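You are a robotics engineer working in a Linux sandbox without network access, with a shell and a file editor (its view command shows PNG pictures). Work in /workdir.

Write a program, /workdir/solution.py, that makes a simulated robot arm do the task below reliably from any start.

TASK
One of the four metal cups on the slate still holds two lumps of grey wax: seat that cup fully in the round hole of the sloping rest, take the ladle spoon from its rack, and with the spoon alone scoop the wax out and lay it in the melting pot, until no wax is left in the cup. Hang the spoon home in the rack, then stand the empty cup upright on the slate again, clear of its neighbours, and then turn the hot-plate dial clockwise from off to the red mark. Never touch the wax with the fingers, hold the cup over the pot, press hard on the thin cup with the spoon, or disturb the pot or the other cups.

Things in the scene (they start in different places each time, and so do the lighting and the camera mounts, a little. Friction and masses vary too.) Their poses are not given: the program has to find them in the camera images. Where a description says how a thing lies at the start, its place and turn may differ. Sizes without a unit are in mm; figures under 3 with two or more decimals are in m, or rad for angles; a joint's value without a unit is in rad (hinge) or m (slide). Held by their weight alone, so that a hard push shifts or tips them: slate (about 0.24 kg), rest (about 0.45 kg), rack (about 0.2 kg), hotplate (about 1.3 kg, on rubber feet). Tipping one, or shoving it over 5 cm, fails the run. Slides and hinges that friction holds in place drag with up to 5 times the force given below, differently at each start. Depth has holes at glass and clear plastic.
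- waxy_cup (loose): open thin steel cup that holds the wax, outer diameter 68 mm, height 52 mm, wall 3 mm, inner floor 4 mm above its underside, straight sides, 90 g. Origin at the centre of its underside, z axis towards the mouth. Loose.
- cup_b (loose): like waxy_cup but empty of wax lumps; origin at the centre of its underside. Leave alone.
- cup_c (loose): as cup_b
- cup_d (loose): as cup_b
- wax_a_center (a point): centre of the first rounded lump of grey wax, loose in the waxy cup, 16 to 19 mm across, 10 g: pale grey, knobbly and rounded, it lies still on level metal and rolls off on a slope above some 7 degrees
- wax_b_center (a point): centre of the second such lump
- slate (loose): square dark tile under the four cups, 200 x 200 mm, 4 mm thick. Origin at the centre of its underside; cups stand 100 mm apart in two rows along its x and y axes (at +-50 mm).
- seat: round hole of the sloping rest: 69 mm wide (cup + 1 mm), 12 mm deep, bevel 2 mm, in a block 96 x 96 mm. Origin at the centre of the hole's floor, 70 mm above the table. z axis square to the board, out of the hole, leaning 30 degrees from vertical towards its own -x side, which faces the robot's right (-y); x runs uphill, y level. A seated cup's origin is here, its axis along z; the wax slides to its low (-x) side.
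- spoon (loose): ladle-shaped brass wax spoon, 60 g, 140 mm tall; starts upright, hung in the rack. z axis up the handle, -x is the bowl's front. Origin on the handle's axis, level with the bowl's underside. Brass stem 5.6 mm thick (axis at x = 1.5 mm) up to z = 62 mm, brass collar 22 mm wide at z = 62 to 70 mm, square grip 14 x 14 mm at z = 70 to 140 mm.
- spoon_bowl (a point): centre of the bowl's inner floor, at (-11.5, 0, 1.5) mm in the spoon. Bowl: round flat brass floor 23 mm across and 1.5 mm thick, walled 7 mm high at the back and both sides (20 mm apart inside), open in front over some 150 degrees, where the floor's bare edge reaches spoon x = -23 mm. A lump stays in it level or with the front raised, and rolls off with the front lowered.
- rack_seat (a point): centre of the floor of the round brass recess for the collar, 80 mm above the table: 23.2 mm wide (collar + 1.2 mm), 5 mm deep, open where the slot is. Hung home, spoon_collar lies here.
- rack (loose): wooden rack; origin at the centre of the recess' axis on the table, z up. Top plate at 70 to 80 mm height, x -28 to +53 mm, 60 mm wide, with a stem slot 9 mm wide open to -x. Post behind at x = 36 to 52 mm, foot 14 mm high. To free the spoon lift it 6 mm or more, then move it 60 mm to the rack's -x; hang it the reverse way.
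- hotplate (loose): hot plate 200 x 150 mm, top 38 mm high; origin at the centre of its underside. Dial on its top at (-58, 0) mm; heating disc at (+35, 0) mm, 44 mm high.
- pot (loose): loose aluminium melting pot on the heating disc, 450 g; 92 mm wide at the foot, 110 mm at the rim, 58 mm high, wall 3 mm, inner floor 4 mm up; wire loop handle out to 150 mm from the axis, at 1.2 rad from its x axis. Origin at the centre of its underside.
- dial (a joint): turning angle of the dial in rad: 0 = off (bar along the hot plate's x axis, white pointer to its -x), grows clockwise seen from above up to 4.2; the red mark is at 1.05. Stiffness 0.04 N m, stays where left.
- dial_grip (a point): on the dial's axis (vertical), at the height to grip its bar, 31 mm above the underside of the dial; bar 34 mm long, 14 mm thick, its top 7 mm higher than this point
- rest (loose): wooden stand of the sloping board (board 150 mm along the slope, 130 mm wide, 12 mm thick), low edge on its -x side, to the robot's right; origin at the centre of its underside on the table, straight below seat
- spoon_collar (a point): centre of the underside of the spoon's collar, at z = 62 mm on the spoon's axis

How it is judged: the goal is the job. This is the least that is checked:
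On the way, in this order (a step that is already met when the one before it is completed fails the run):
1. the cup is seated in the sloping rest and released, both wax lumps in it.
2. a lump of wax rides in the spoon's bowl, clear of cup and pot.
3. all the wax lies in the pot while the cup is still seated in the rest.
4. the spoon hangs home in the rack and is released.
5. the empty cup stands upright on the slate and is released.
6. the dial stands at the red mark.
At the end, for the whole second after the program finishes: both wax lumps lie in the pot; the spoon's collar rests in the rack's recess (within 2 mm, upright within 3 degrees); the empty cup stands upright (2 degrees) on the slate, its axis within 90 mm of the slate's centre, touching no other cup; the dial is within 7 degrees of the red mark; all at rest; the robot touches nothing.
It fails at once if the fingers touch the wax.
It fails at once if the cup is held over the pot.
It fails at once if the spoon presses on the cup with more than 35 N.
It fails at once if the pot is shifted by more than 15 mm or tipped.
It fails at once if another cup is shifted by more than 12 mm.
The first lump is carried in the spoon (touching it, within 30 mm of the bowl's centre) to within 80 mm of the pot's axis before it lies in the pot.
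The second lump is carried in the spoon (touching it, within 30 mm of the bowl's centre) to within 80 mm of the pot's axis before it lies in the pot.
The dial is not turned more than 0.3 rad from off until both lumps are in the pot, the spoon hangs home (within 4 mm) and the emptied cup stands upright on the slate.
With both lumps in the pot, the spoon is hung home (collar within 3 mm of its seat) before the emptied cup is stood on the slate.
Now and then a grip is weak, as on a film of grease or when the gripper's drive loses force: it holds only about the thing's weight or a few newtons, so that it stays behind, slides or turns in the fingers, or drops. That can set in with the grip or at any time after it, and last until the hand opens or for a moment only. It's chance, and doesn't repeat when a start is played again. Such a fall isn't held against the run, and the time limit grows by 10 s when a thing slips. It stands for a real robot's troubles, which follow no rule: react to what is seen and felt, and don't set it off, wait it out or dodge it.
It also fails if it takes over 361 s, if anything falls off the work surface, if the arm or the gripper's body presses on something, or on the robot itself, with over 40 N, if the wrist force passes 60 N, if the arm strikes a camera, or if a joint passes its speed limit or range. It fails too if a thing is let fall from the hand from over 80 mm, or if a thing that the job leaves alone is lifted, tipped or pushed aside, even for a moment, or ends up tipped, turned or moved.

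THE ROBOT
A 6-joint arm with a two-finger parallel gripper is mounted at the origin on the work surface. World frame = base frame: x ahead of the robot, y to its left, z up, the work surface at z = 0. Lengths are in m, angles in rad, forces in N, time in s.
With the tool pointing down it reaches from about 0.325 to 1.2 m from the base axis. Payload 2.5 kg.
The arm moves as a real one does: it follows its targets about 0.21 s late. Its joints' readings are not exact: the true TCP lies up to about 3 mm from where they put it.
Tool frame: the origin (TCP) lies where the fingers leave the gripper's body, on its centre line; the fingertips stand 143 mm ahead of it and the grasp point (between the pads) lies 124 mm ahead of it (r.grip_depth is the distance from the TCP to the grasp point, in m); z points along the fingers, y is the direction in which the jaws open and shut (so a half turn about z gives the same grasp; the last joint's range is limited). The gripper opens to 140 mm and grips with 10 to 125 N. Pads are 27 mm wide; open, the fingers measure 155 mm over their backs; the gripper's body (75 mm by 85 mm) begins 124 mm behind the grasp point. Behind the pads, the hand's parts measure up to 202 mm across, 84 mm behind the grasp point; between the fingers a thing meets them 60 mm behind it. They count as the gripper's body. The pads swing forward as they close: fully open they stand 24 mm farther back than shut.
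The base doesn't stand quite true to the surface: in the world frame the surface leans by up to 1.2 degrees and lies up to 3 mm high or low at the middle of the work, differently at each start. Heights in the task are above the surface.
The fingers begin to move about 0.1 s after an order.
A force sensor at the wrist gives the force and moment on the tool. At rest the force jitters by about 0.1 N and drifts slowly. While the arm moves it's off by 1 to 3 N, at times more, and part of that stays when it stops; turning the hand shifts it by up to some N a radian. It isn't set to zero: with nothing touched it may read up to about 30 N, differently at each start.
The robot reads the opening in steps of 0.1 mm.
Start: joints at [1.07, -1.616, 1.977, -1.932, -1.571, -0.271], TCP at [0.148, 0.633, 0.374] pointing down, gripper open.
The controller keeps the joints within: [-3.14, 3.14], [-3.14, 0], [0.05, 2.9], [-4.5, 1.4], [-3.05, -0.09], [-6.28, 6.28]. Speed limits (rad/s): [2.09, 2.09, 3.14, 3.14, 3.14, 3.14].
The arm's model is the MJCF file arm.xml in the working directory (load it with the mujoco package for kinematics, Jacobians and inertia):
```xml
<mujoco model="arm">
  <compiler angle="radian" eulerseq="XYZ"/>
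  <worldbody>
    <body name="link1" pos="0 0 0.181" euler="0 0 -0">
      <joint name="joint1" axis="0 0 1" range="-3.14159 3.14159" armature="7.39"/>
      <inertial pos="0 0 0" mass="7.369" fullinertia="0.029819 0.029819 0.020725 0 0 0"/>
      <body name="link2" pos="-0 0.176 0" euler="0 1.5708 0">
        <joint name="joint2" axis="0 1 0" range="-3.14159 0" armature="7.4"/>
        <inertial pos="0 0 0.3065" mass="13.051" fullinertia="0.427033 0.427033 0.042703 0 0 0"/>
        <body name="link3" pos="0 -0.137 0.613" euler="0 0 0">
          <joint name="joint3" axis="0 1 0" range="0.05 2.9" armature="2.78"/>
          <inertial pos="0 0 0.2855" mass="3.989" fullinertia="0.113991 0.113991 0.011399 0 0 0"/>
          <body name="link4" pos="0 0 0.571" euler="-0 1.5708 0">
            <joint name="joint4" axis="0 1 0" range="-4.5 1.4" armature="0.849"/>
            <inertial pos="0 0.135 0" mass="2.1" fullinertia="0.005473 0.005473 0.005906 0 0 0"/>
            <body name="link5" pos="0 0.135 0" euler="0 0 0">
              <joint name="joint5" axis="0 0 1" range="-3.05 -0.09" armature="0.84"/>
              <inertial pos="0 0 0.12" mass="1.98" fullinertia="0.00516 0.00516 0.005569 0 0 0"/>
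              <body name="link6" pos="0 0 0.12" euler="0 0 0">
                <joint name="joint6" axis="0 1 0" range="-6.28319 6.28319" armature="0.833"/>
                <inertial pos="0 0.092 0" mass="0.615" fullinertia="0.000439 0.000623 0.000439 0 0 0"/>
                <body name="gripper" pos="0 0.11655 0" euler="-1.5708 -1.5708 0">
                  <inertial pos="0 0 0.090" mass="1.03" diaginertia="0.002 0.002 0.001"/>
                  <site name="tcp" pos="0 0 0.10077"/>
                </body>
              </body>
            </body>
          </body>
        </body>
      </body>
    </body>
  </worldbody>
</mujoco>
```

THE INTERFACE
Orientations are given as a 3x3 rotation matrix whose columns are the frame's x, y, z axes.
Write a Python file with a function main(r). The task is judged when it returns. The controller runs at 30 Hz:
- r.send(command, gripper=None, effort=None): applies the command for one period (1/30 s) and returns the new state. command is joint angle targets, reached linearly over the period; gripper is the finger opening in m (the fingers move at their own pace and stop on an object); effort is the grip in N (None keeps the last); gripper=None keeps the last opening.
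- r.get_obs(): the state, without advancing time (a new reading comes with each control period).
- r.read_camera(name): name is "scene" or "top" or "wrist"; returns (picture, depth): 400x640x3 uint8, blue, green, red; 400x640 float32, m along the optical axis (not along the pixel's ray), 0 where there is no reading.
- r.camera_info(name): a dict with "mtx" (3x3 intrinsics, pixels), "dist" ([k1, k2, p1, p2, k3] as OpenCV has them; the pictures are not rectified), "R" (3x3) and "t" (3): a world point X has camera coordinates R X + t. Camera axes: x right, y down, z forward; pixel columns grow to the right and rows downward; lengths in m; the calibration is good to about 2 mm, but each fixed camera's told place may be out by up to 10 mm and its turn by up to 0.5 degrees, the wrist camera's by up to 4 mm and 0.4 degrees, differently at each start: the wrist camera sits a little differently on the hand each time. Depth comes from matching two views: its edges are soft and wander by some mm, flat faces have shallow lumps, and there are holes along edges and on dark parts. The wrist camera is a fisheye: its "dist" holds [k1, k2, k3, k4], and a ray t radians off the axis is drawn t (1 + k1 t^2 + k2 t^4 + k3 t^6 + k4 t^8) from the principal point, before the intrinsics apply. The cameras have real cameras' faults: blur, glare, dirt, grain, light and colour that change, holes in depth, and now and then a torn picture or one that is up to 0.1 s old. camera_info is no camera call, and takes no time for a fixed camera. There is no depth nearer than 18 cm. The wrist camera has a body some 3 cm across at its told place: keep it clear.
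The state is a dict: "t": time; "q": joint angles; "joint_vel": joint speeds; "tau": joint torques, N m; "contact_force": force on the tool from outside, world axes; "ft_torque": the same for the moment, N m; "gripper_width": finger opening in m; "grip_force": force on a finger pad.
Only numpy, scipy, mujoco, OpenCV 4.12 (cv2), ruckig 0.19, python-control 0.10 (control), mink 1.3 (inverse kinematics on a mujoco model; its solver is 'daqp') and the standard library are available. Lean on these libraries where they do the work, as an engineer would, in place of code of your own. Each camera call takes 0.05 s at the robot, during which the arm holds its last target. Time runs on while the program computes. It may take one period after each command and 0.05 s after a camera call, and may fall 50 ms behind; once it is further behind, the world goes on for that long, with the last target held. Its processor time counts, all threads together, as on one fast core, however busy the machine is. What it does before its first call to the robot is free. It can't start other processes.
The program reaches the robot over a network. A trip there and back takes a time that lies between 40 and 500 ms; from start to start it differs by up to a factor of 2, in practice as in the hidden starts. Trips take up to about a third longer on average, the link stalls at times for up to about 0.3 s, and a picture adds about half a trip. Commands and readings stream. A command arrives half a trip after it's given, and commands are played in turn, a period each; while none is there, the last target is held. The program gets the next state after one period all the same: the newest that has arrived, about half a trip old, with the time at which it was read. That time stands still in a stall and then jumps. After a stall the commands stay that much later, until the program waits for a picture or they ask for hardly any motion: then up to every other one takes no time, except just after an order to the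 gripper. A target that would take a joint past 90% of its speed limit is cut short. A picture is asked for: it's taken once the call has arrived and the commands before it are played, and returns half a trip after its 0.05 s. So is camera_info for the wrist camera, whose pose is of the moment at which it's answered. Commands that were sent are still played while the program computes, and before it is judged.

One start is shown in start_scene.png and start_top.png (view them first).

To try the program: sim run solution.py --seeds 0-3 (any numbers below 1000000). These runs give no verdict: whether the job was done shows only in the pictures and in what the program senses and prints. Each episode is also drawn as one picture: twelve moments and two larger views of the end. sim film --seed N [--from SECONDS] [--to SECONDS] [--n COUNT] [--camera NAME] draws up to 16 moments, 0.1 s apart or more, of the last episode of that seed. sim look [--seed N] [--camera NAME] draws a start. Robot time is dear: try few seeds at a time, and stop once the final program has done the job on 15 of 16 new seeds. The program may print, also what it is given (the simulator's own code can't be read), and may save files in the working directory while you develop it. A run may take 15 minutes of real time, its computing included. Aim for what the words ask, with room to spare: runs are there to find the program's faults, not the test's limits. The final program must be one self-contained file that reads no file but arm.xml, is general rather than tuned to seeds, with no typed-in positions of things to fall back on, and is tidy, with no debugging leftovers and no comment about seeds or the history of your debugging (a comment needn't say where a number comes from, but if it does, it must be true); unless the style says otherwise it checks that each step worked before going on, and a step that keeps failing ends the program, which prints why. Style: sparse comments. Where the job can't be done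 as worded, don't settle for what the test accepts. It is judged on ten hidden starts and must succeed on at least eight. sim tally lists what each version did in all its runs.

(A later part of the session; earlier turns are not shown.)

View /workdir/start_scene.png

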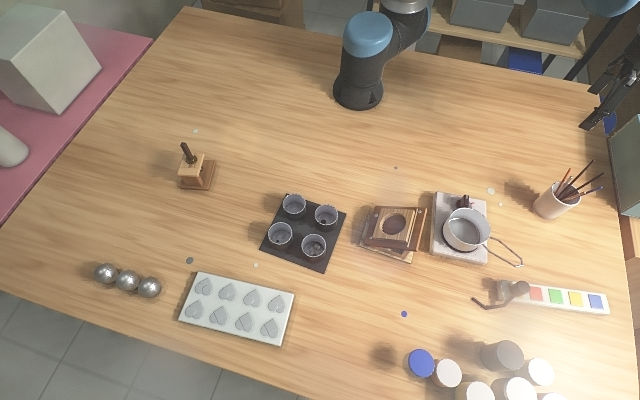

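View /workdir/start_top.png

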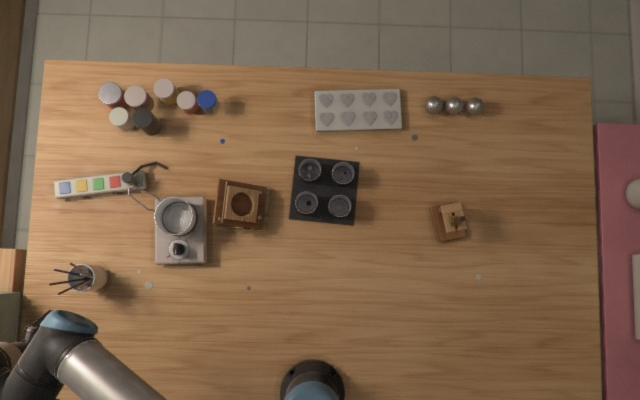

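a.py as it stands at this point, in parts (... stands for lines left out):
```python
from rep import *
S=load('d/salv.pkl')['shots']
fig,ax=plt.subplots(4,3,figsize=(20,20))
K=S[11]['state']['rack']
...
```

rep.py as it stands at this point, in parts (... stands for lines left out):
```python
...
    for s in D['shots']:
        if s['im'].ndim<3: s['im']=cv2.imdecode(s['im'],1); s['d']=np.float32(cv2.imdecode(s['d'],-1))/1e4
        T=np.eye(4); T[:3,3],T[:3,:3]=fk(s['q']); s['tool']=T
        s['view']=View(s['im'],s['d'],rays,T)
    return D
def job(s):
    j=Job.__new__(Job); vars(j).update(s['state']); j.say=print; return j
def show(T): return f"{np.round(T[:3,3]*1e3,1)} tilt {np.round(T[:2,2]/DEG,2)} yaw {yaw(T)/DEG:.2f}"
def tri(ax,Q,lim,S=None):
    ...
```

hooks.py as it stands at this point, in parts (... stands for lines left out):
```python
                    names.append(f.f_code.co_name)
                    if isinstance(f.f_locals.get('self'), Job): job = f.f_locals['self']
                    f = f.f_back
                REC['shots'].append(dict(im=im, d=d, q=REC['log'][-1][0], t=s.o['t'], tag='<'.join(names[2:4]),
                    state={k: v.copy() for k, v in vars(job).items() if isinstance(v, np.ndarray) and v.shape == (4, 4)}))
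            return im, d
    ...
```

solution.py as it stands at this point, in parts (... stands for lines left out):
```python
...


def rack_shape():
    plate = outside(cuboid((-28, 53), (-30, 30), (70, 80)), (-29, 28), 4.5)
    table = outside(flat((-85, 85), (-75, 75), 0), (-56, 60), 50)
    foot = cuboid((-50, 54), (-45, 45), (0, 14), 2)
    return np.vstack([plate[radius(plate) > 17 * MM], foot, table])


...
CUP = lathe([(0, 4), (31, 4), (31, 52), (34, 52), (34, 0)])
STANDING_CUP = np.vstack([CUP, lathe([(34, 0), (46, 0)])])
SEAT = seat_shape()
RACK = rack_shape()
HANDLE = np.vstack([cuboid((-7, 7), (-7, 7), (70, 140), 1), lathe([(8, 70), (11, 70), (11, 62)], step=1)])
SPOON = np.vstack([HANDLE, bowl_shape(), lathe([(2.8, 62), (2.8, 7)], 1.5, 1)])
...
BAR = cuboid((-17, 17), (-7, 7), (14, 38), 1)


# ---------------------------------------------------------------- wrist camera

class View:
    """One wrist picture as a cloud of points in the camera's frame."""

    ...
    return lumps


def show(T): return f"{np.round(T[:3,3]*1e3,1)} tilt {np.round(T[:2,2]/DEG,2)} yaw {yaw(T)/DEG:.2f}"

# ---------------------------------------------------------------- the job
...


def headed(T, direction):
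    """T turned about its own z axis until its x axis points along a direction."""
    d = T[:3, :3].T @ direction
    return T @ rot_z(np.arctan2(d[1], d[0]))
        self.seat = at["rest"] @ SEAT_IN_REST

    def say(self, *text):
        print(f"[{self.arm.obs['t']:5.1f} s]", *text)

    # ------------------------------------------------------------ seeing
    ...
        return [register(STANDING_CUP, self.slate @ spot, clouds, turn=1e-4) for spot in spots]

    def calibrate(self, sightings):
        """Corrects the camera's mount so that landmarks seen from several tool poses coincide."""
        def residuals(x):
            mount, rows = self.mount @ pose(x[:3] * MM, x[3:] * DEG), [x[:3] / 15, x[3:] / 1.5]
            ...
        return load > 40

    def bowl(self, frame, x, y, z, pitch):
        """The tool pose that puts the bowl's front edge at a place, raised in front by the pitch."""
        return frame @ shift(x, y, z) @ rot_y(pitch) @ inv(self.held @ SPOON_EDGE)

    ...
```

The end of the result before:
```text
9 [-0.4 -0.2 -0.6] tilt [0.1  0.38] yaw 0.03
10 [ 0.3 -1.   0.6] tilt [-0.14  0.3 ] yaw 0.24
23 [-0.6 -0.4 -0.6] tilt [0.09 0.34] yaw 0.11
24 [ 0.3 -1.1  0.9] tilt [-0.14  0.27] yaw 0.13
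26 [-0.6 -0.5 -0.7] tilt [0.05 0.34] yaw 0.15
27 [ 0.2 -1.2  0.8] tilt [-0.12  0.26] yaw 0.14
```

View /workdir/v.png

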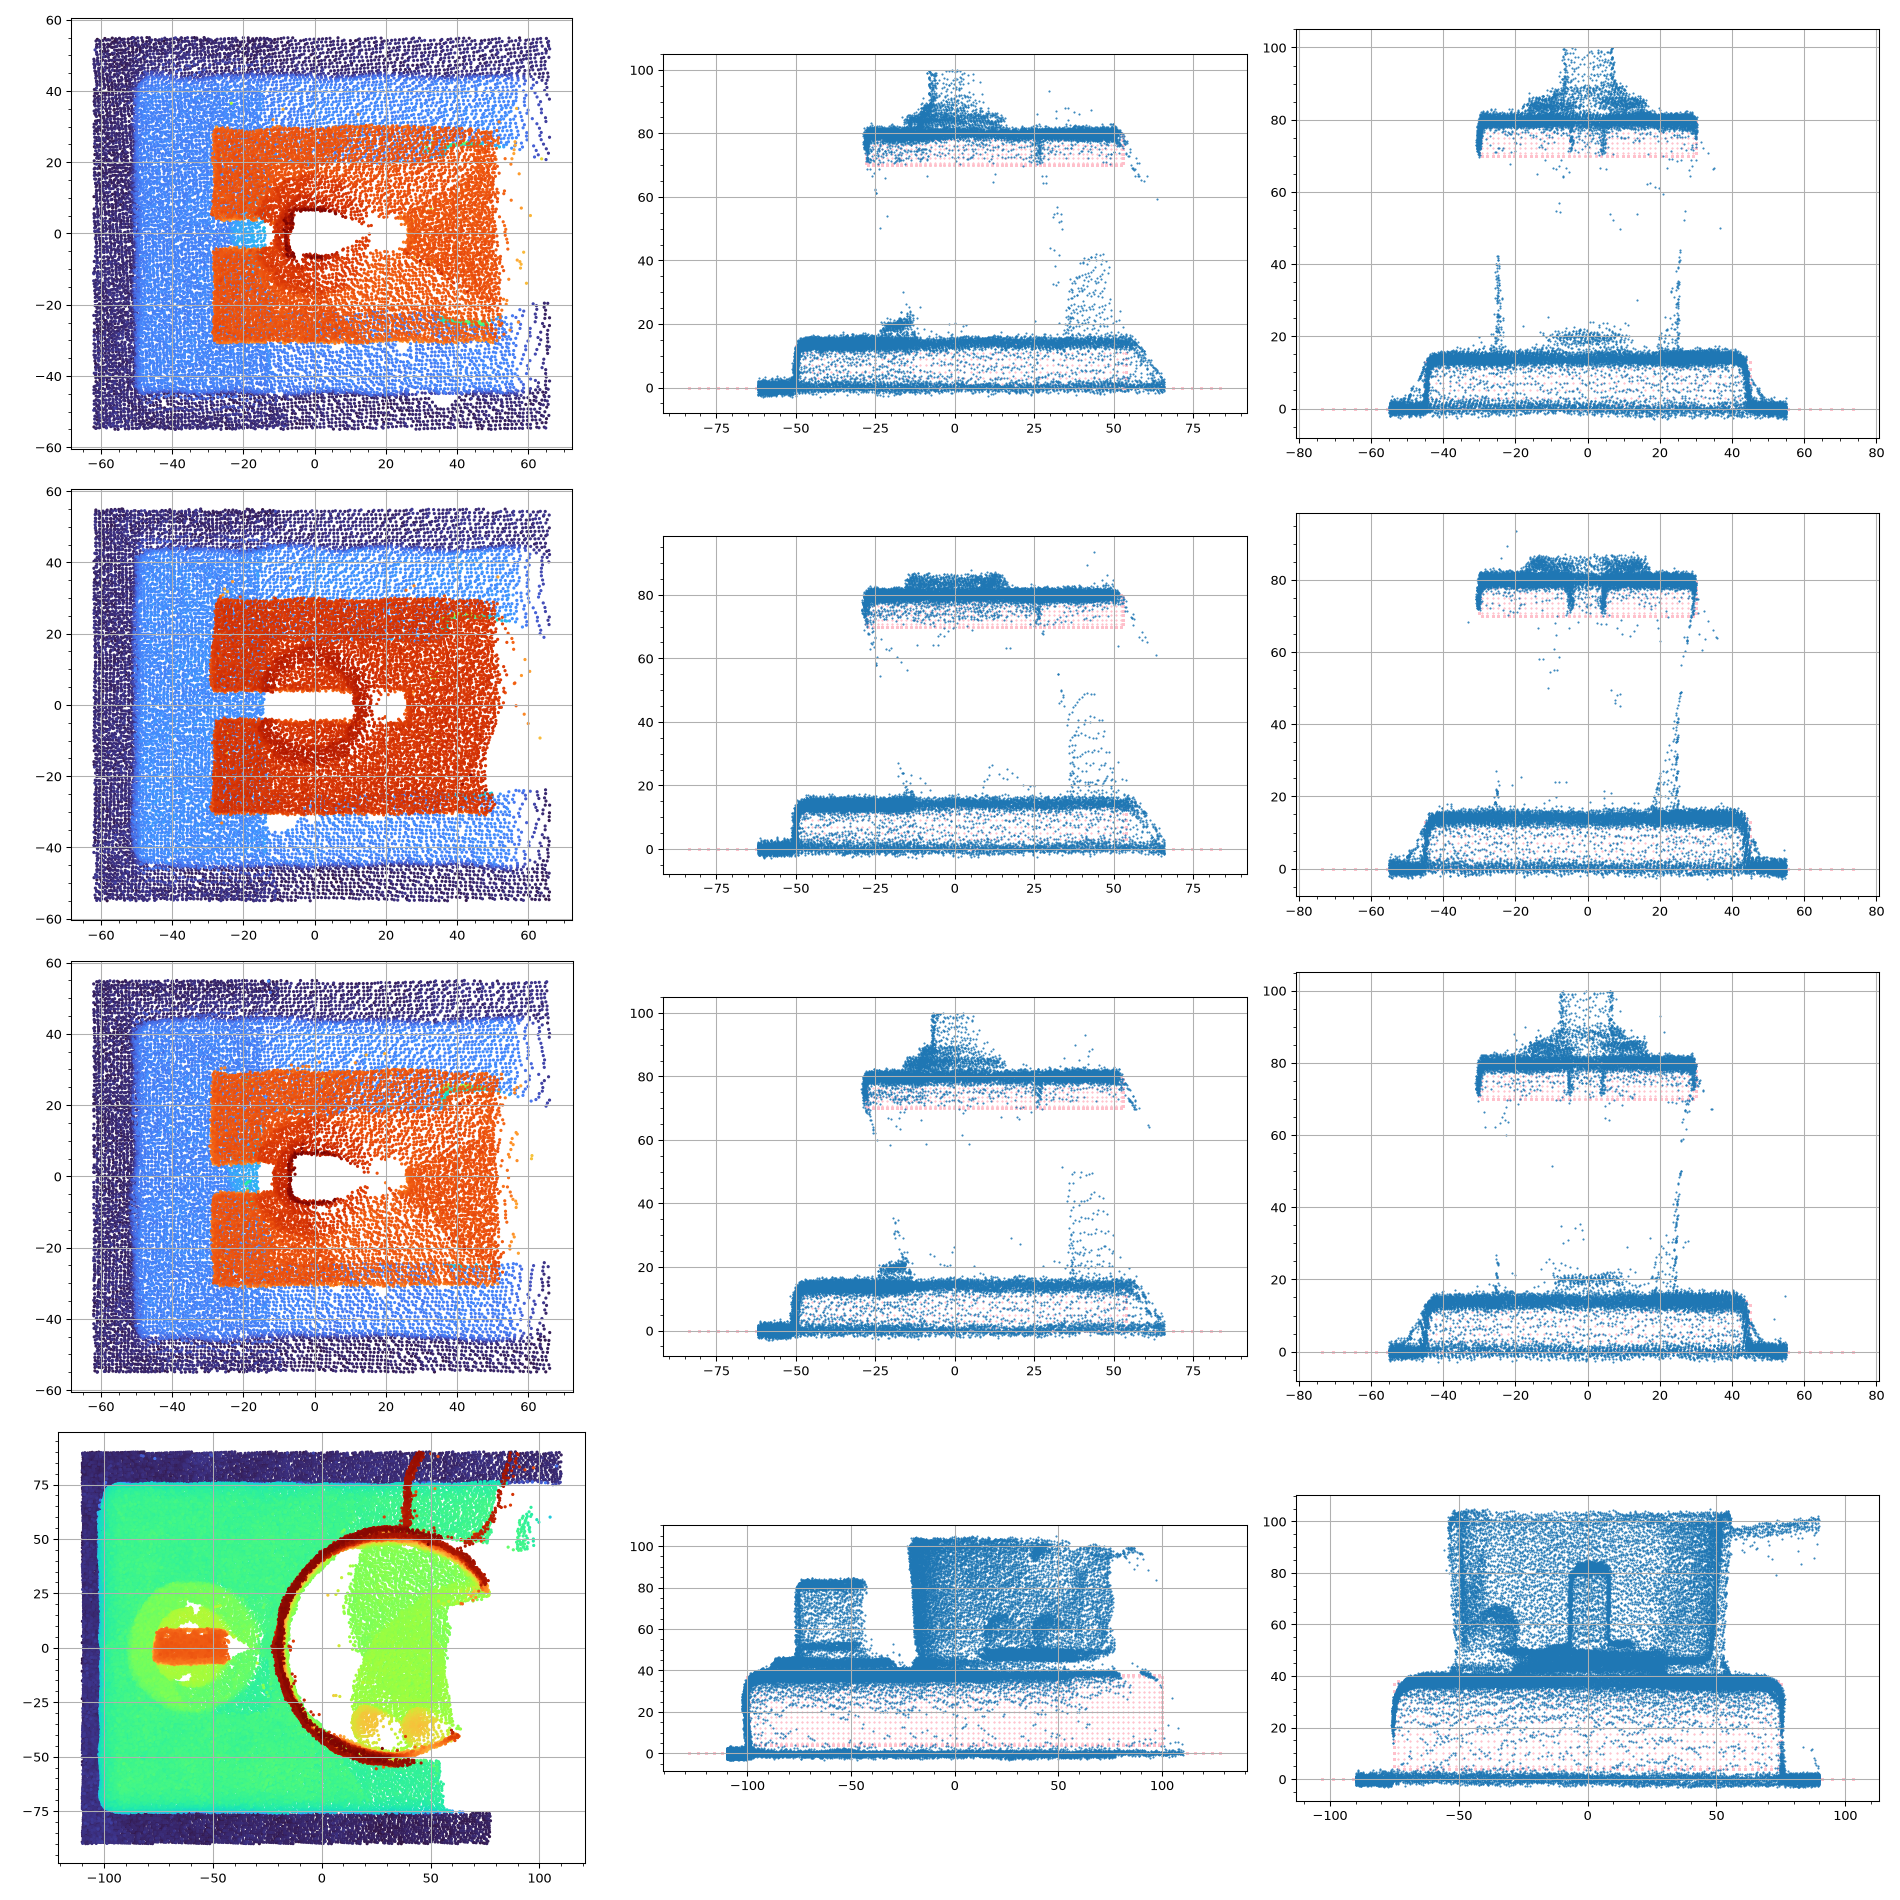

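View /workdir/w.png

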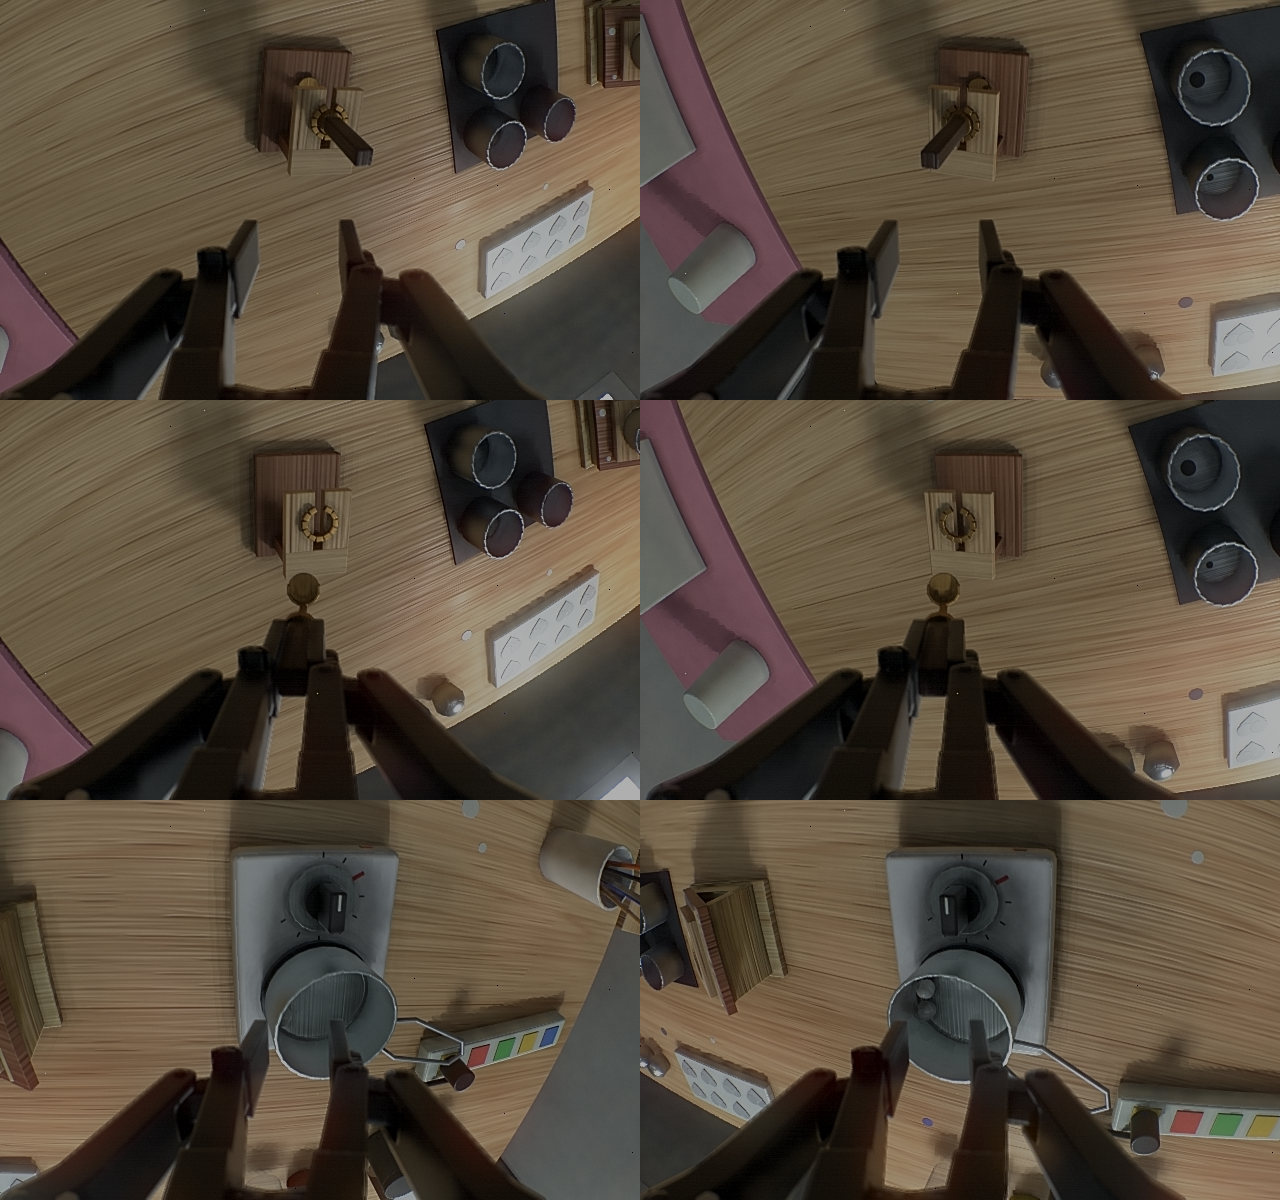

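```bash
cd /workdir; python - <<'E'
s=open('perc.py').read()
i=s.index('class View')
s=s[:i]+'''def surface_cloud(depth, rays):
    """A depth picture as rows (x, y, z, nx, ny, nz) in the camera's frame."""
    valid = np.float32(depth > 0)
    smooth = rays * (cv2.GaussianBlur(depth, (0, 0), 1) / (cv2.GaussianBlur(valid, (0, 0), 1) + 1e-6))[..., None]
    # Steep jumps in depth are smeared edges, not surfaces.
    far, near = cv2.dilate(depth, np.ones((3, 3))), cv2.erode(depth + 9 * (1 - valid), np.ones((3, 3)))
    keep = (depth > 0) & (far - near < 0.06 * depth)
    normals = np.cross(cv2.Sobel(smooth, -1, 0, 1)[keep], cv2.Sobel(smooth, -1, 1, 0)[keep])
    normals /= np.linalg.norm(normals, axis=1, keepdims=True) + 1e-12
    return np.c_[rays[keep] * depth[keep, None], normals]


def register(shape, T, clouds, slack=6 * MM, give=FREE, samples=8000):
    """Fits a shape that lies within slack of T to clouds of (surface samples, eye).

    `give` says which of the shape's three shifts and three turns may change.
    Returns the pose, and the normals of the samples that lie on the shape.
    """
    low, high = shape[:, :3].min(0) - slack - 2 * MM, shape[:, :3].max(0) + slack + 2 * MM
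    sets = []
    for cloud, eye in clouds:
        P = apply(inv(T), cloud[:, :3])
        P = placed(inv(T), cloud[((P > low) & (P < high)).all(1)])
        facing = ((apply(inv(T), eye) - shape[:, :3]) * shape[:, 3:]).sum(1) > 0
        P = P[np.random.default_rng(0).permutation(len(P))[:samples]]
        sets.append((P, shape[facing]))
    free = np.flatnonzero(give)
    damping = np.diag(np.array([1, 1, 1, 1e-3, 1e-3, 1e-3])[free]) * 2
    D = np.eye(4)
    for gate, stride, rounds in ((slack + 2 * MM, 5, 5), (slack / 2 + 2 * MM, 4, 4), (2.5 * MM, 1, 5)):
        scale = np.repeat([1, 0.8 * gate], 3)
        trees = [cKDTree(S * scale) for _, S in sets]
        for _ in range(rounds):
            rows = []
            for (P, S), tree in zip(sets, trees):
                Q = placed(D, P[::stride])
                apart, index = tree.query(Q * scale, distance_upper_bound=gate + 0.7 * MM)
                hit = np.isfinite(apart)
                rows.append(np.c_[Q[hit, :3], S[index[hit]]])
            Q, M, N = np.split(np.vstack(rows), 3, axis=1)
            if len(Q) < 10:
                return T, N
            error = ((Q - M) * N).sum(1)
            weight = np.clip(1 - (error / gate) ** 2, 0, 1) ** 2
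            J = np.c_[N, np.cross(Q, N)][:, free]
            step = np.zeros(6)
            step[free] = -np.linalg.solve(J.T @ (J * weight[:, None]) + damping, J.T @ (weight * error))
            D = pose(step[:3], step[3:]) @ D
    return T @ inv(D), N[abs(error) < 1.5 * MM]


def support(normals):
    """How many samples hold a fit in its least certain direction."""
    return np.linalg.eigvalsh(normals.T @ normals)[0]
'''
s=s.replace("# ---------------------------------------------------------------- wrist camera\n","""# ---------------------------------------------------------------- fitting

FREE = (1, 1, 1, 1, 1, 1)
ROUND = (1, 1, 1, 1, 1, 0)
UPRIGHT = (1, 1, 1, 0, 0, 1)
BETWEEN_PADS = (1, 1, 1, 0, 1, 0)

""")
s=s.replace('''    foot = cuboid((-50, 54), (-45, 45), (0, 14), 2)
    return np.vstack([plate[radius(plate) > 17 * MM], foot, table])''','''    foot = cuboid((-50, 60), (-45, 45), (0, 14), 2)
    post = cuboid((36, 52), (-25, 25), (14, 70), 2)
    return np.vstack([plate[radius(plate) > 17 * MM], foot, post, table])''')
s=s.replace("(-56, 60), 50)","(-52, 62), 47)").replace("(-29, 28), 4.5","(-29, 26), 4.5")
open('perc.py','w').write(s)
E
cat > job.py <<'E'


def find_lumps(cloud, floor, reach):
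    """Centres of the lumps in a cloud given in the frame of a round vessel."""
    height = cloud[:, 2] - floor
    P = cloud[(radius(cloud) < reach) & (height > 8 * MM) & (height < 30 * MM) & (cloud[:, 5] > 0.3), :3]
    lumps = []
    while len(P) > 40 and len(lumps) < 2:
        centre = P[cKDTree(P).query_ball_point(P, 7 * MM, return_length=True).argmax()]
        for _ in range(4):
            near = np.linalg.norm(P - centre, axis=1) < 10 * MM
            centre = P[near].mean(0)
        if near.sum() < 40:
            break
        fit = least_squares(lambda c: (np.linalg.norm(P[near] - c, axis=1) - LUMP_RADIUS) / MM,
                            centre - (0, 0, 6 * MM), loss="soft_l1", x_scale=MM)
        if np.median(abs(fit.fun)) < 1.2:
            lumps.append(fit.x)
        P = P[~near & (np.linalg.norm(P - fit.x, axis=1) > LUMP_RADIUS + 2.5 * MM)]
    return np.reshape(lumps, (-1, 3))


def show(T): return f"{np.round(T[:3,3]*1e3,1)} tilt {np.round(T[:2,2]/DEG,2)} yaw {yaw(T)/DEG:.2f}"

# ---------------------------------------------------------------- the job

LUMP_RADIUS = 8.7 * MM
SLOPE = 30 * DEG
RED_MARK = 1.05
SEAT_IN_REST = shift(z=70 * MM) @ rot_y(-SLOPE)
SPOON_IN_RACK = shift(z=18 * MM)
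DIAL_IN_HOTPLATE = shift(-58 * MM, 0, 44 * MM)
SPOON_EDGE = shift(-23 * MM)
SPOON_COLLAR = shift(z=62 * MM)
# Tool poses in the frames of things: pointing down, with the camera on the thing's -x side.
HAND = rot_z(np.pi) @ DOWN
CUP_GRIP = shift(z=160 * MM) @ HAND
SPOON_GRIP = shift(z=224 * MM) @ HAND
DIAL_GRIP = shift(z=166 * MM) @ HAND

View = namedtuple("View", "cloud tool")


class Slipped(Exception):
    pass


def headed(T, direction):
    """T turned about its own z axis until its x axis points along a direction."""
    d = T[:3, :3].T @ direction
    return T @ rot_z(np.arctan2(d[1], d[0]))


def lean(A, B):
    return np.arccos(np.clip(A[:3, 2] @ B[:3, 2], -1, 1))


def distance(A, B):
    return np.linalg.norm(A[:3, 3] - B[:3, 3])


def close_to(A, B, mm, degrees):
    return distance(A, B) < mm * MM and lean(A, B) < degrees * DEG


class Job:
    def __init__(self, r):
        self.r = r
        self.arm = Arm(r)
        info = r.camera_info("wrist")
        self.rays = np.float32(pixel_rays(info))
        extrinsic = np.vstack([np.c_[info["R"], info["t"]], [0, 0, 0, 1]])
        self.mount = inv(self.arm.target) @ inv(extrinsic)
        found, plane = coarse_search(r)
        at = {name: shift(x, y, plane @ (x, y, 1)) @ rot_z(a) for name, (x, y, a) in found.items()}
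        self.slate, self.rack, self.hotplate = at["slate"], at["rack"], at["hotplate"]
        self.seat = at["rest"] @ SEAT_IN_REST
        self.held = np.eye(4)
        self.in_pot = np.zeros((0, 3))
        self.loaded = False

    def say(self, *text):
        print(f"[{self.arm.obs['t']:5.1f} s]", *text)

    # ------------------------------------------------------------ seeing

    def look(self, tool=None):
        if tool is not None:
            self.arm.move(tool)
        self.arm.settle()
        depth = self.r.read_camera("wrist")[1]
        tool = self.arm.fk(self.arm.send()["q"])
        return View(surface_cloud(depth, self.rays), tool)

    def clouds(self, *views):
        cameras = [view.tool @ self.mount for view in views]
        return [(placed(C, view.cloud), C[:3, 3]) for C, view in zip(cameras, views)]

    def cloud_in(self, frame, view):
        return placed(inv(frame) @ view.tool @ self.mount, view.cloud)

    def overhead(self, T, height):
        """The tool pose that puts the camera about on the z axis of T."""
        return T @ shift(z=height) @ HAND @ shift(*-self.mount[:3, 3] + (12 * MM, 0, 0))

    def from_both_sides(self, T, height, aside):
        """Two views of T that show its walls."""
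        poses = [self.overhead(T @ shift(-0.015, y), height) for y in (aside, -aside)]
        poses.sort(key=lambda tool: distance(tool, self.arm.target))
        self.travel(poses[0])
        return [self.look(tool) for tool in poses]

    def fit(self, name, shape, T, views, slack, give=FREE, least=30):
        clouds = self.clouds(*views)
        if slack > 10 * MM:
            T = register(shape, T, clouds, slack, give, 4000)[0]
        T, normals = register(shape, T, clouds, min(slack, 6 * MM), give)
        self.say('   fit', name, show(T), len(normals), round(support(normals)))
        if support(normals) < least:
            raise Failed(f"the {name} cannot be made out")
        return T

    def in_hand(self, view, shape, grip, least):
        """Measures how the thing lies in the hand; False if it has moved there."""
        cloud = self.cloud_in(view.tool, view)
        half = self.arm.obs["gripper_width"] / 2
        fingers = (abs(cloud[:, 1]) > half - 0.5 * MM) & (cloud[:, 2] < 146 * MM) & (abs(cloud[:, 0]) < 18 * MM)
        near = np.linalg.norm(cloud[:, :3] - (0, 0, 0.17), axis=1) < 0.13
        clouds = [(cloud[near & ~fingers], self.mount[:3, 3])]
        before = self.held
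        held, normals = register(shape, before, clouds, 5 * MM, BETWEEN_PADS)
        if not close_to(held, before, 2.5, 1.5) or (normals[:, 0] ** 2).sum() < least:
            pads = shift(z=0.12)
            starts = [pads @ rot_y(a * DEG) @ inv(pads) @ shift(z=slide * MM) @ inv(grip)
                      for a in (0, -10, 10, -20, 20, -32, 32) for slide in (0, 12, 24, 36)]
            fits = [register(shape[::2], T, clouds, 9 * MM, BETWEEN_PADS, 2000) for T in starts + [held]]
            fits = [f for f in fits if (f[1][:, 0] ** 2).sum() > least / 10] or fits
            held, normals = register(shape, max(fits, key=lambda f: len(f[1]))[0], clouds, 4 * MM, BETWEEN_PADS)
        self.say('   in hand', show(grip @ held), len(normals), np.round((normals ** 2).sum(0)), 'grip', round(self.arm.obs['grip_force'], 1), round(half*2e3,1))
        if (normals[:, 0] ** 2).sum() < least or half < 4 * MM:
            raise Slipped("it is no longer in the hand")
        self.held = held
        return close_to(held, before, 2.5, 1.5)

    # ------------------------------------------------------------ moving

    def travel(self, goal, height=0.33):
        arm = self.arm
        if arm.target[2, 3] < height - 0.01:
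            arm.move(shift(z=height - arm.target[2, 3]) @ arm.target)
        arm.move(shift(z=max(0, height - goal[2, 3])) @ goal)

    def guarded(self, goal, limit, speed=0.03, about=None):
        """Moves slowly; False if it had to stop because the force changed by more than the limit."""
        arm = self.arm
        arm.settle()
        rest = arm.obs["contact_force"].copy()
        peak=[0]
        def pressed():
            peak.append(np.linalg.norm(arm.obs["contact_force"] - rest))
            return np.linalg.norm(arm.obs["contact_force"] - rest) > limit

        stopped = arm.move(goal, speed, 0.2, about, pressed) or arm.settle(pressed)
        if stopped:
            arm.send(arm.fk(arm.obs["q"]))
        if max(peak)>2: self.say('   guarded',sys._getframe(1).f_code.co_name,sys._getframe(1).f_lineno,stopped,'peak',round(max(peak),1),np.round(arm.obs["contact_force"] - rest,1), round(distance(goal,arm.target)/MM,1))
        return not stopped

    def grasp(self, T, grip, size, opening, effort, above):
        arm = self.arm
        arm.send(gripper=opening)
        arm.move(T @ shift(z=above) @ grip)
        if not self.guarded(T @ grip, 8, 0.06):
            raise Slipped("the fingers met something on the way")
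        for width in np.arange(opening, size - 4 * MM, -1.2 * MM):
            arm.send(gripper=width, effort=effort)
        if abs(arm.grip(0.0) - size) > 5 * MM:
            raise Slipped("the fingers did not close on it")
        self.held = inv(grip)

    def release(self, opening, back):
        self.arm.grip(opening)
        self.arm.move(self.arm.target @ shift(z=-back))

    def carrying(self, T):
        """The tool pose that brings the held thing to T."""
        return T @ inv(self.held)

    # ------------------------------------------------------------ survey

    def fit_cups(self, view):
        spots = [shift(x * MM, y * MM, 4 * MM) for x in (-50, 50) for y in (-50, 50)]
        group = np.vstack([placed(spot, CUP[::3]) for spot in spots])
        self.slate = self.fit("group of cups", group, self.slate, [view], 22 * MM, UPRIGHT)
        return [self.fit("cup", STANDING_CUP, self.slate @ spot, [view], 12 * MM, ROUND) for spot in spots]

    def calibrate(self, sightings):
        """Corrects the camera's mount so that landmarks seen from several tool poses coincide."""
        groups = [[(view.tool, apply(inv(view.tool @ self.mount), marks)) for view, marks in group]
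                  for group in sightings]

        def residuals(x):
            mount, rows = self.mount @ pose(x[:3] * MM, x[3:] * DEG), [x[:3] / 15, x[3:] / 1.5]
            for group in groups:
                P = np.array([apply(tool @ mount, marks) for tool, marks in group]) / MM
                rows.append((P - P.mean(0)).ravel())
            return np.concatenate(rows)

        fit = least_squares(residuals, np.zeros(6), loss="soft_l1", f_scale=0.5)
        self.mount = self.mount @ pose(fit.x[:3] * MM, fit.x[3:] * DEG)
        self.say('calib', np.round(fit.x,2), np.round(self.mount[:3,3]*1e3,2), 'rms', fit.fun[6:].std(), abs(fit.fun[6:]).max())

    def survey(self):
        self.pot = self.hotplate @ shift(35 * MM, 0, 44 * MM)
        downhill = yaw(self.seat)
        self.travel(self.overhead(shift(*self.pot[:3, 3]) @ rot_z(downhill + 135 * DEG), 0.37))
        pot_view = self.look()
        cup_marks, seat_marks = [], []
        for turn in (170, 85, 0):
            above = shift(*self.slate[:3, 3]) @ rot_z(downhill + turn * DEG) @ shift(-0.035)
            view = self.look(self.overhead(above, 0.35))
            cups = self.fit_cups(view)
            cup_marks.append((view, [apply(T, (0, 0, 30 * MM)) for T in cups]))
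        square = np.array([(x, y, 0) for x in (-40, 40) for y in (-40, 40)]) * MM
        self.travel(self.overhead(self.seat @ rot_y(45 * DEG), 0.34))
        for view in [self.look()] + self.see_seat():
            self.seat = self.fit("rest", SEAT, self.seat, [view], 20 * MM)
            seat_marks.append((view, apply(self.seat, square)))
        self.calibrate([cup_marks, seat_marks])
        self.seat = self.fit("rest", SEAT, self.seat, [view for view, _ in seat_marks[1:]], 8 * MM)
        self.pot = self.fit("pot", POT, self.pot, [pot_view], 20 * MM, ROUND)
        views = [view for view, _ in cup_marks]
        cups = [self.fit("cup", STANDING_CUP, T, views, 8 * MM, ROUND) for T in cups]
        counts = [sum(len(find_lumps(self.cloud_in(T, v), 4 * MM, 29 * MM)) for v in views) for T in cups]
        self.say("lumps seen in the cups over three views:", counts)
        if max(counts) < 2:
            raise Failed("no cup shows any wax")
        self.cup = self.place = headed(cups[np.argmax(counts)], self.seat[:3, 0])

    def see_seat(self):
        return self.from_both_sides(self.seat, 0.34, 0.085)

    # ------------------------------------------------------------ cup

    def check_cup(self):
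        return self.in_hand(self.look(), CUP, CUP_GRIP, 300)

    def take_cup(self):
        self.travel(self.cup @ shift(z=0.06) @ CUP_GRIP, 0.28)
        self.grasp(self.cup, CUP_GRIP, 67 * MM, 88 * MM, 30, 0.035)
        self.guarded(self.carrying(self.cup @ shift(z=0.016)), 15)
        self.check_cup()
        if not close_to(self.held, inv(CUP_GRIP), 5, 4):
            self.guarded(self.carrying(self.cup), 6, 0.015)
            raise Slipped("the cup slid in the fingers")

    def lower_cup(self, spot, hover):
        """Lowers the cup along the z axis of the spot; False if it cannot be lined up or is blocked."""
        for _ in range(3):
            self.guarded(self.carrying(spot @ shift(z=hover)), 8, 0.08, self.held)
            if self.check_cup():
                break
        else:
            return False
        self.guarded(self.carrying(spot @ shift(z=0.3 * MM)), 7, 0.009)
        return distance(self.arm.target @ self.held, spot) < 4 * MM

    def stand_cup(self):
        arm = self.arm
        arm.move(self.carrying(self.place @ shift(z=0.095)), 0.25, 0.6, self.held)
        self.check_cup()
        if not self.lower_cup(self.place, 0.01):
            self.guarded(self.carrying(self.place), 7, 0.009)
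        self.cup = self.place

    def see_seated_cup(self, aside=0.0):
        self.travel(self.overhead(self.seat @ shift(y=aside), 0.385), 0.35)
        view = self.look()
        self.cup = self.fit("cup", CUP, self.seat, [view], 12 * MM, ROUND)
        board = self.fit("rest", BOARD, self.seat, [view], 4 * MM, (0, 0, 1, 1, 1, 0), 0)
        offset = inv(board) @ self.cup
        seated = abs(offset[2, 3]) < 1.5 * MM and lean(board, self.cup) < 2 * DEG
        if seated:
            self.seat = board @ shift(*offset[:2, 3])
        lumps = find_lumps(self.cloud_in(self.cup, view), 4 * MM, 29 * MM)
        self.say('seated', seated, show(offset), np.round(lumps / MM, 1).tolist())
        return view, seated, lumps

    def seat_cup(self):
        arm = self.arm
        self.take_cup()
        arm.move(shift(z=0.08) @ arm.target)
        gate = self.seat @ shift(-0.04, 0, 0.06)
        arm.move(self.carrying(gate), 0.25, 0.6, self.held)
        self.check_cup()
        if lean(self.held, inv(CUP_GRIP)) > 10 * DEG or not self.lower_cup(self.seat, 0.018):
            arm.move(arm.target @ shift(z=-0.04), 0.1)
            self.stand_cup()
            self.release(88 * MM, 0.06)
            self.seat = self.fit("rest", SEAT, self.seat, self.see_seat(), 20 * MM)
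            raise Slipped("the cup would not go into the hole")
        self.release(88 * MM, 0.05)
        if not self.see_seated_cup()[1]:
            raise Slipped("the cup is not fully seated")

    def return_cup(self):
        arm = self.arm
        arm.send(gripper=88 * MM)
        if close_to(self.cup, self.seat, 10, 10):
            self.see_seated_cup()
        self.take_cup()
        arm.move(self.carrying(self.cup @ shift(z=0.055)))
        arm.move(shift(z=max(0, 0.1 - (arm.target @ self.held)[2, 3])) @ arm.target)
        self.stand_cup()
        self.release(88 * MM, 0.06)
        view = self.look(self.overhead(self.place, 0.34))
        self.cup = self.fit("cup", STANDING_CUP, self.place, [view], 12 * MM, ROUND)
        if not close_to(self.cup, self.place, 8, 2):
            raise Slipped("the cup does not stand in its place")

    def find_cup(self):
        self.release(88 * MM, 0.06)
        self.travel(self.overhead(self.cup, 0.36))
        self.cup = self.fit("cup", CUP, self.cup, [self.look()], 20 * MM, ROUND, 100)

    # ------------------------------------------------------------ spoon

    def check_spoon(self, view=None):
        view = view or self.look()
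        steady = self.in_hand(view, SPOON, SPOON_GRIP, 100)
        P = self.cloud_in(view.tool @ self.held, view)
        load = ((radius(P, -12.5 * MM) < 8 * MM) & (P[:, 2] > 9 * MM) & (P[:, 2] < 25 * MM)).sum()
        if load: self.say('   load', load)
        self.loaded = load > 60
        return steady

    def see_rack(self):
        views = self.from_both_sides(self.rack @ shift(z=0.08) @ rot_z(45 * DEG), 0.37, 0.14)
        self.rack = self.fit("rack", RACK, self.rack, views, 20 * MM)
        return views

    def see_hung_spoon(self):
        views = self.see_rack()
        home = self.rack @ SPOON_IN_RACK
        self.spoon = self.fit("spoon", HANDLE, home, views, 12 * MM, least=15)
        self.say('spoon', show(inv(home @ SPOON_COLLAR) @ self.spoon @ SPOON_COLLAR))
        return close_to(self.spoon @ SPOON_COLLAR, home @ SPOON_COLLAR, 1.6, 2.2)

    def take_spoon(self):
        arm = self.arm
        self.grasp(self.spoon, SPOON_GRIP, 14 * MM, 45 * MM, 60, 0.07)
        down = arm.target
        self.guarded(down @ shift(z=-0.011), 10)
        self.check_spoon()
        if not close_to(self.held, inv(SPOON_GRIP), 4, 3):
            self.guarded(self.carrying(self.spoon), 5, 0.01)
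            raise Slipped("the spoon slid in the fingers")
        self.guarded(shift(*self.rack[:3, 0] * -0.065) @ arm.target, 6, 0.05)
        arm.move(shift(z=0.12) @ arm.target)

    def put_spoon_in_rack(self):
        arm = self.arm
        self.check_spoon(self.see_rack()[-1])
        home = self.rack @ SPOON_IN_RACK
        arm.move(self.carrying(home @ shift(-0.065, 0, 0.12)), about=self.held)
        for _ in range(3):
            self.guarded(self.carrying(home @ shift(-0.065, 0, 0.011)), 8, 0.15, self.held)
            if self.check_spoon():
                break
        self.guarded(self.carrying(home @ shift(z=0.011)), 5, 0.05)
        self.guarded(self.carrying(home @ shift(z=0.7 * MM)), 4, 0.008)
        self.release(45 * MM, 0.08)

    def bowl(self, frame, x, y, z, pitch):
        """The tool pose that puts the bowl's front edge at a place, raised in front by the pitch."""
        return frame @ shift(x, y, z) @ rot_y(pitch) @ inv(self.held @ SPOON_EDGE)

    def scoop(self, lumps):
        arm, floor, edge = self.arm, self.cup @ shift(z=4 * MM), self.held @ SPOON_EDGE
        target = lumps[abs(lumps[:, 1]).argmin()]
        reach, dip, skim = (31 - 11.5 - 0.8) * MM, -3 * DEG, 0.4 * MM
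        bearing = np.clip(np.arctan2(target[1], -target[0]), -35 * DEG, 35 * DEG)
        y = reach * np.sin(bearing)
        end, wall = -reach * np.cos(bearing) - 11.5 * MM, -reach - 11.5 * MM
        start = min(lumps[:, 0].max() + 12.5 * MM, 0.0)
        arm.move(self.bowl(floor, start, y, 0.06, dip))
        if not self.check_spoon():
            return
        if not (self.guarded(self.bowl(floor, start, y, 0.005, dip), 4, 0.05)
                and self.guarded(self.bowl(floor, start, y, skim, dip), 4, 0.008)):
            arm.move(arm.target @ shift(z=-0.07), 0.1)
            return
        self.guarded(self.bowl(floor, end, y, skim, dip), 7, 0.008)
        self.guarded(self.bowl(floor, wall, 0, 0.003, dip), 7, 0.012)
        self.guarded(self.bowl(floor, wall, 0, 0.039, 47 * DEG), 8, 0.08, edge)
        self.guarded(self.bowl(floor, -0.027, 0, 0.085, 47 * DEG), 8, 0.06)
        self.check_spoon()

    def pour(self):
        arm, carry = self.arm, 17 * DEG
        floor = headed(self.pot, self.seat[:3, 0]) @ shift(z=4 * MM)
        spots = [r * np.array([np.cos(a), np.sin(a)]) for r in (0, 0.011, 0.022) for a in np.arange(8) * np.pi / 4]
        room = [min([0.028, *np.linalg.norm(self.in_pot[:, :2] - spot, axis=1)]) for spot in spots]
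        x, y = spots[np.argmax(room)] - (11.5 * MM, 0)
        arm.move(shift(z=max(0.0, 0.19 - (arm.target @ self.held)[2, 3])) @ arm.target, 0.1, 0.3)
        arm.move(self.bowl(floor, x, y, 0.13, carry), 0.2, 0.3, self.held)
        self.check_spoon()
        edge = self.held @ SPOON_EDGE
        if self.guarded(self.bowl(floor, x, y, 0.03, carry), 5, 0.08, edge):
            self.guarded(self.bowl(floor, x, y, 0.005, -22 * DEG), 6, 0.12, edge)
            arm.move(self.bowl(floor, x, y, 0.025, -25 * DEG), 0.05, 0.3, edge)
        arm.move(self.bowl(floor, x, y, 0.1, 0), 0.2, 0.5, edge)
        self.check_spoon(self.see_pot())

    def see_pot(self, aside=0.0):
        floor = headed(self.pot, self.seat[:3, 0])
        view = self.look(self.overhead(floor @ shift(y=aside), 0.41))
        self.pot = self.fit("pot", POT, floor, [view], 6 * MM, ROUND)
        self.in_pot = find_lumps(self.cloud_in(self.pot, view), 4 * MM, 43 * MM)
        self.say('in pot', np.round(self.in_pot / MM, 1).tolist())
        return view

    def move_wax(self):
        self.arm.send(gripper=45 * MM)
        self.see_hung_spoon()
        self.take_spoon()
        for _ in range(7):
            if not self.loaded:
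                view, seated, lumps = self.see_seated_cup()
                self.check_spoon(view)
                if not len(lumps):
                    return
                self.scoop(lumps)
            if self.loaded:
                self.pour()

    def hang_spoon(self):
        self.put_spoon_in_rack()
        if not self.see_hung_spoon():
            raise Failed("not home")

    # ------------------------------------------------------------ dial

    def see_dial(self):
        views = self.from_both_sides(self.hotplate @ DIAL_IN_HOTPLATE @ rot_z(45 * DEG), 0.35, 0.14)
        self.hotplate = self.fit("hot plate", HOTPLATE, self.hotplate, views, 20 * MM)
        axis, clouds = self.hotplate @ DIAL_IN_HOTPLATE, self.clouds(*views)
        fits = [register(BAR, axis @ rot_z(-a), clouds, 4 * MM, UPRIGHT) for a in np.arange(-0.35, 1.8, 0.35)]
        bar = max(fits, key=lambda fit: (fit[1][:, :2] ** 2).sum())[0]
        bar = self.fit("dial", BAR, bar, views, 2 * MM, UPRIGHT, 10)
        self.say('bar', show(inv(axis) @ bar))
        return bar, -yaw(inv(axis) @ bar)

    def turn_dial(self):
        self.arm.send(gripper=34 * MM)
        for _ in range(4):
            bar, angle = self.see_dial()
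            if abs(angle - RED_MARK) < 3 * DEG:
                return
            self.grasp(bar, DIAL_GRIP, 13 * MM, 34 * MM, 30, 0.05)
            self.guarded(bar @ rot_z(angle - RED_MARK) @ DIAL_GRIP, 25, 0.15)
            self.release(30 * MM, 0.07)
        raise Failed("the dial will not stay at the red mark")

    def persist(self, step, recover):
        for _ in range(4):
            try:
                return step()
            except Slipped as why:
                self.say("trouble:", why)
                recover()
        raise Failed(f"{step.__name__} keeps failing")

    def run(self):
        self.survey()
        self.persist(self.seat_cup, self.find_cup)
        self.persist(self.move_wax, lambda: self.release(45 * MM, 0.08))
        self.hang_spoon()
        self.persist(self.return_cup, self.find_cup)
        self.turn_dial()
        self.say("done")


def main(r):
    try:
        Job(r).run()
    except Failed as why:
        print("Stopped:", why)
E
sed -i 's/^import cv2/import sys\nfrom collections import namedtuple\n\nimport cv2/' base.py
sed -i 's/^RACK = rack_shape()/BOARD = SEAT[radius(SEAT) > 42 * MM]\nRACK = rack_shape()/' perc.py
sed -i "s/View(s\['im'\],s\['d'\],rays,T)/View(surface_cloud(s['d'],rays),T)/; s/j.say=print; return j/j.say=print; j.arm=type('A',(),dict(obs=dict(gripper_width=s.get('w',.013),grip_force=0,t=0))); return j/" rep.py
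sed -i "s/t=s.o\['t'\], tag/t=s.o['t'], w=s.o['gripper_width'], tag/" hooks.py
cat > mk.sh <<'E'
cat base.py perc.py job.py > solution.py; cat solution.py hooks.py > dev.py
E
sh mk.sh
cat > a.py <<'E'
from rep import *
import time
S=load('d/salv.pkl')['shots']; rng=np.random.default_rng(0)
def pert(): return pose(np.r_[rng.uniform(-.012,.012,2),rng.uniform(-.004,.004)],(0,0,rng.uniform(-.1,.1)))
j=job(S[12]); K=S[11]['state']['rack']
t=time.time()
for i in (9,23,26):
    for k in range(3): j.fit('rack',RACK,K@pert(),[S[i]['view'],S[i+1]['view']],.02)
print(time.time()-t)
for i in (9,26): T=j.fit('spoon',HANDLE,K@SPOON_IN_RACK,[S[i]['view'],S[i+1]['view']],.012,least=0); print(show(inv(K)@T))
for i in (1,2):
    for k in range(3): j.fit('rest',SEAT,S[6]['state']['seat']@pert(),[S[i]['view']],.02,least=0)
for i in (3,4): j.slate=S[6]['state']['slate']@pert(); j.fit_cups(S[i]['view'])
for i in (11,12,15,17,22,25):
    j.held=inv(SPOON_GRIP); t=time.time(); print(j.check_spoon(S[i]['view']),time.time()-t)
j.arm.obs['gripper_width']=.066
for i in (6,7,29):
    j.held=inv(CUP_GRIP); j.in_hand(S[i]['view'],CUP,CUP_GRIP,300)
for i in (8,12,17,22):
    T=j.fit('cup',CUP,S[6]['state']['seat'],[S[i]['view']],.012,ROUND); print(find_lumps(j.cloud_in(T,S[i]['view']),.004,.029))
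j.fit('pot',POT,S[12]['state']['pot']@pert(),[S[0]['view']],.02,ROUND)
E
python a.py
```

```text
   fit rack [ 473.4 -491.2    3.5] tilt [ 0.97 -0.04] yaw -18.94 11720 436
   fit rack [ 473.3 -491.2    3.5] tilt [ 0.99 -0.07] yaw -18.86 11760 449
   fit rack [ 473.3 -491.2    3.5] tilt [ 0.99 -0.05] yaw -18.68 11755 450
   fit rack [ 473.2 -491.5    3.6] tilt [ 0.99 -0.07] yaw -18.98 11353 453
   fit rack [ 473.2 -491.5    3.6] tilt [ 0.96 -0.08] yaw -19.08 11316 451
   fit rack [ 473.2 -491.5    3.6] tilt [ 0.97 -0.05] yaw -19.07 11384 454
   fit rack [ 473.  -491.6    3.5] tilt [ 0.93 -0.13] yaw -18.77 11385 466
   fit rack [ 473.1 -491.5    3.5] tilt [ 0.93 -0.13] yaw -18.92 11420 453
   fit rack [ 473.1 -491.5    3.5] tilt [ 0.94 -0.12] yaw -19.00 11387 465
1.5472350120544434
   fit spoon [ 473.2 -491.1   21. ] tilt [1.16 0.02] yaw -20.82 2646 499
[-0.4 -0.1 17.5] tilt [0.15 0.12] yaw -1.85
   fit spoon [ 473.1 -491.8   21.2] tilt [1.39 0.26] yaw -22.15 2457 458
[-0.2 -0.8 17.8] tilt [0.28 0.42] yaw -3.18
   fit rest [501.6  25.9  72.8] tilt [  3.85 -28.27] yaw 95.78 7671 165
   fit rest [501.7  25.9  72.8] tilt [  3.84 -28.26] yaw 95.76 7695 168
   fit rest [501.6  25.9  72.8] tilt [  3.85 -28.27] yaw 95.78 7671 165
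   fit rest [500.4  25.9  71.2] tilt [  4.2  -28.19] yaw 94.16 7131 171
   fit rest [500.3  26.   71.2] tilt [  4.23 -28.18] yaw 91.81 7086 169
   fit rest [500.5  26.1  71.2] tilt [  4.21 -28.17] yaw 91.94 7080 156
   fit group of cups [ 534.1 -220.1    1.9] tilt [1.04 0.49] yaw 4.09 4441 886
   fit cup [ 488.3 -273.1    7.1] tilt [0.97 0.41] yaw 4.09 4713 545
   fit cup [ 480.8 -173.8    6.6] tilt [0.94 0.51] yaw 4.09 4844 501
   fit cup [ 587.3 -266.     5.3] tilt [1.1  0.35] yaw 4.09 5019 618
   fit cup [ 580.4 -166.8    4.8] tilt [1.08 0.52] yaw 4.09 5509 785
   fit group of cups [ 534.  -220.1    1.7] tilt [1.04 0.49] yaw 4.00 4425 832
   fit cup [ 487.7 -273.1    7.1] tilt [0.94 0.49] yaw 4.00 5366 462
   fit cup [ 480.9 -173.7    6.3] tilt [0.9  0.57] yaw 4.00 4999 780
   fit cup [ 587.2 -266.     5.2] tilt [1.17 0.4 ] yaw 4.00 4577 514
   fit cup [ 580.1 -167.     4.4] tilt [1.1  0.71] yaw 4.00 5042 587
   in hand [ 1.4 -0.7  0.6] tilt [-0.71  0.  ] yaw 0.00 1285 [612.  84. 589.] grip 0 13.0
True 0.02976250648498535
   in hand [-3.4 -0.5 -0.7] tilt [ 1.38 -0.  ] yaw -0.00 1483 [792. 105. 586.] grip 0 13.0
False 0.27321863174438477
   in hand [-3.  -1.5 -0.7] tilt [ 1.2 -0. ] yaw -0.00 984 [754.  56. 174.] grip 0 13.0
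   load 402
False 0.34168243408203125
   in hand [-3.4 -0.5 -0.7] tilt [1.32 0.  ] yaw -0.00 1572 [869. 105. 598.] grip 0 13.0
False 0.32272863388061523
   in hand [-3.5 -0.3 -0.8] tilt [ 1.46 -0.  ] yaw 0.00 1460 [775.  97. 588.] grip 0 13.0
False 0.2684159278869629
   in hand [-3.3 -0.5 -0.7] tilt [ 1.36 -0.  ] yaw -0.00 1540 [816. 108. 616.] grip 0 13.0
False 0.2928450107574463
   in hand [ 0.7  0.3 -2.5] tilt [-0.08 -0.  ] yaw 0.00 6735 [2062. 1357. 3316.] grip 0 66.0
   in hand [ 0.6  0.1 -2.5] tilt [-0.19 -0.  ] yaw 0.00 7362 [2078. 1353. 3931.] grip 0 66.0
   in hand [ 1.   0.2 -2.9] tilt [-0.09 -0.  ] yaw 0.00 7852 [2154. 1381. 4317.] grip 0 66.0
   fit cup [499.9  25.1  70.7] tilt [  4.47 -27.98] yaw 96.21 3975 549
[[-0.0205 -0.0051  0.0133]
 [-0.0176  0.0121  0.0124]]
   fit cup [500.   25.4  70.6] tilt [  4.37 -28.2 ] yaw 96.30 3890 536
[[-0.021  -0.0051  0.0137]
 [-0.0181  0.0128  0.0125]]
   fit cup [499.7  21.8  70.5] tilt [  4.21 -27.99] yaw 96.23 4327 570
[[-0.0223  0.0024  0.0126]]
   fit cup [499.8  18.5  70.5] tilt [  4.36 -28.08] yaw 96.25 4700 574
[]
   fit pot [502.8 350.9  46.3] tilt [1.12 0.04] yaw 12.40 5123 563
```

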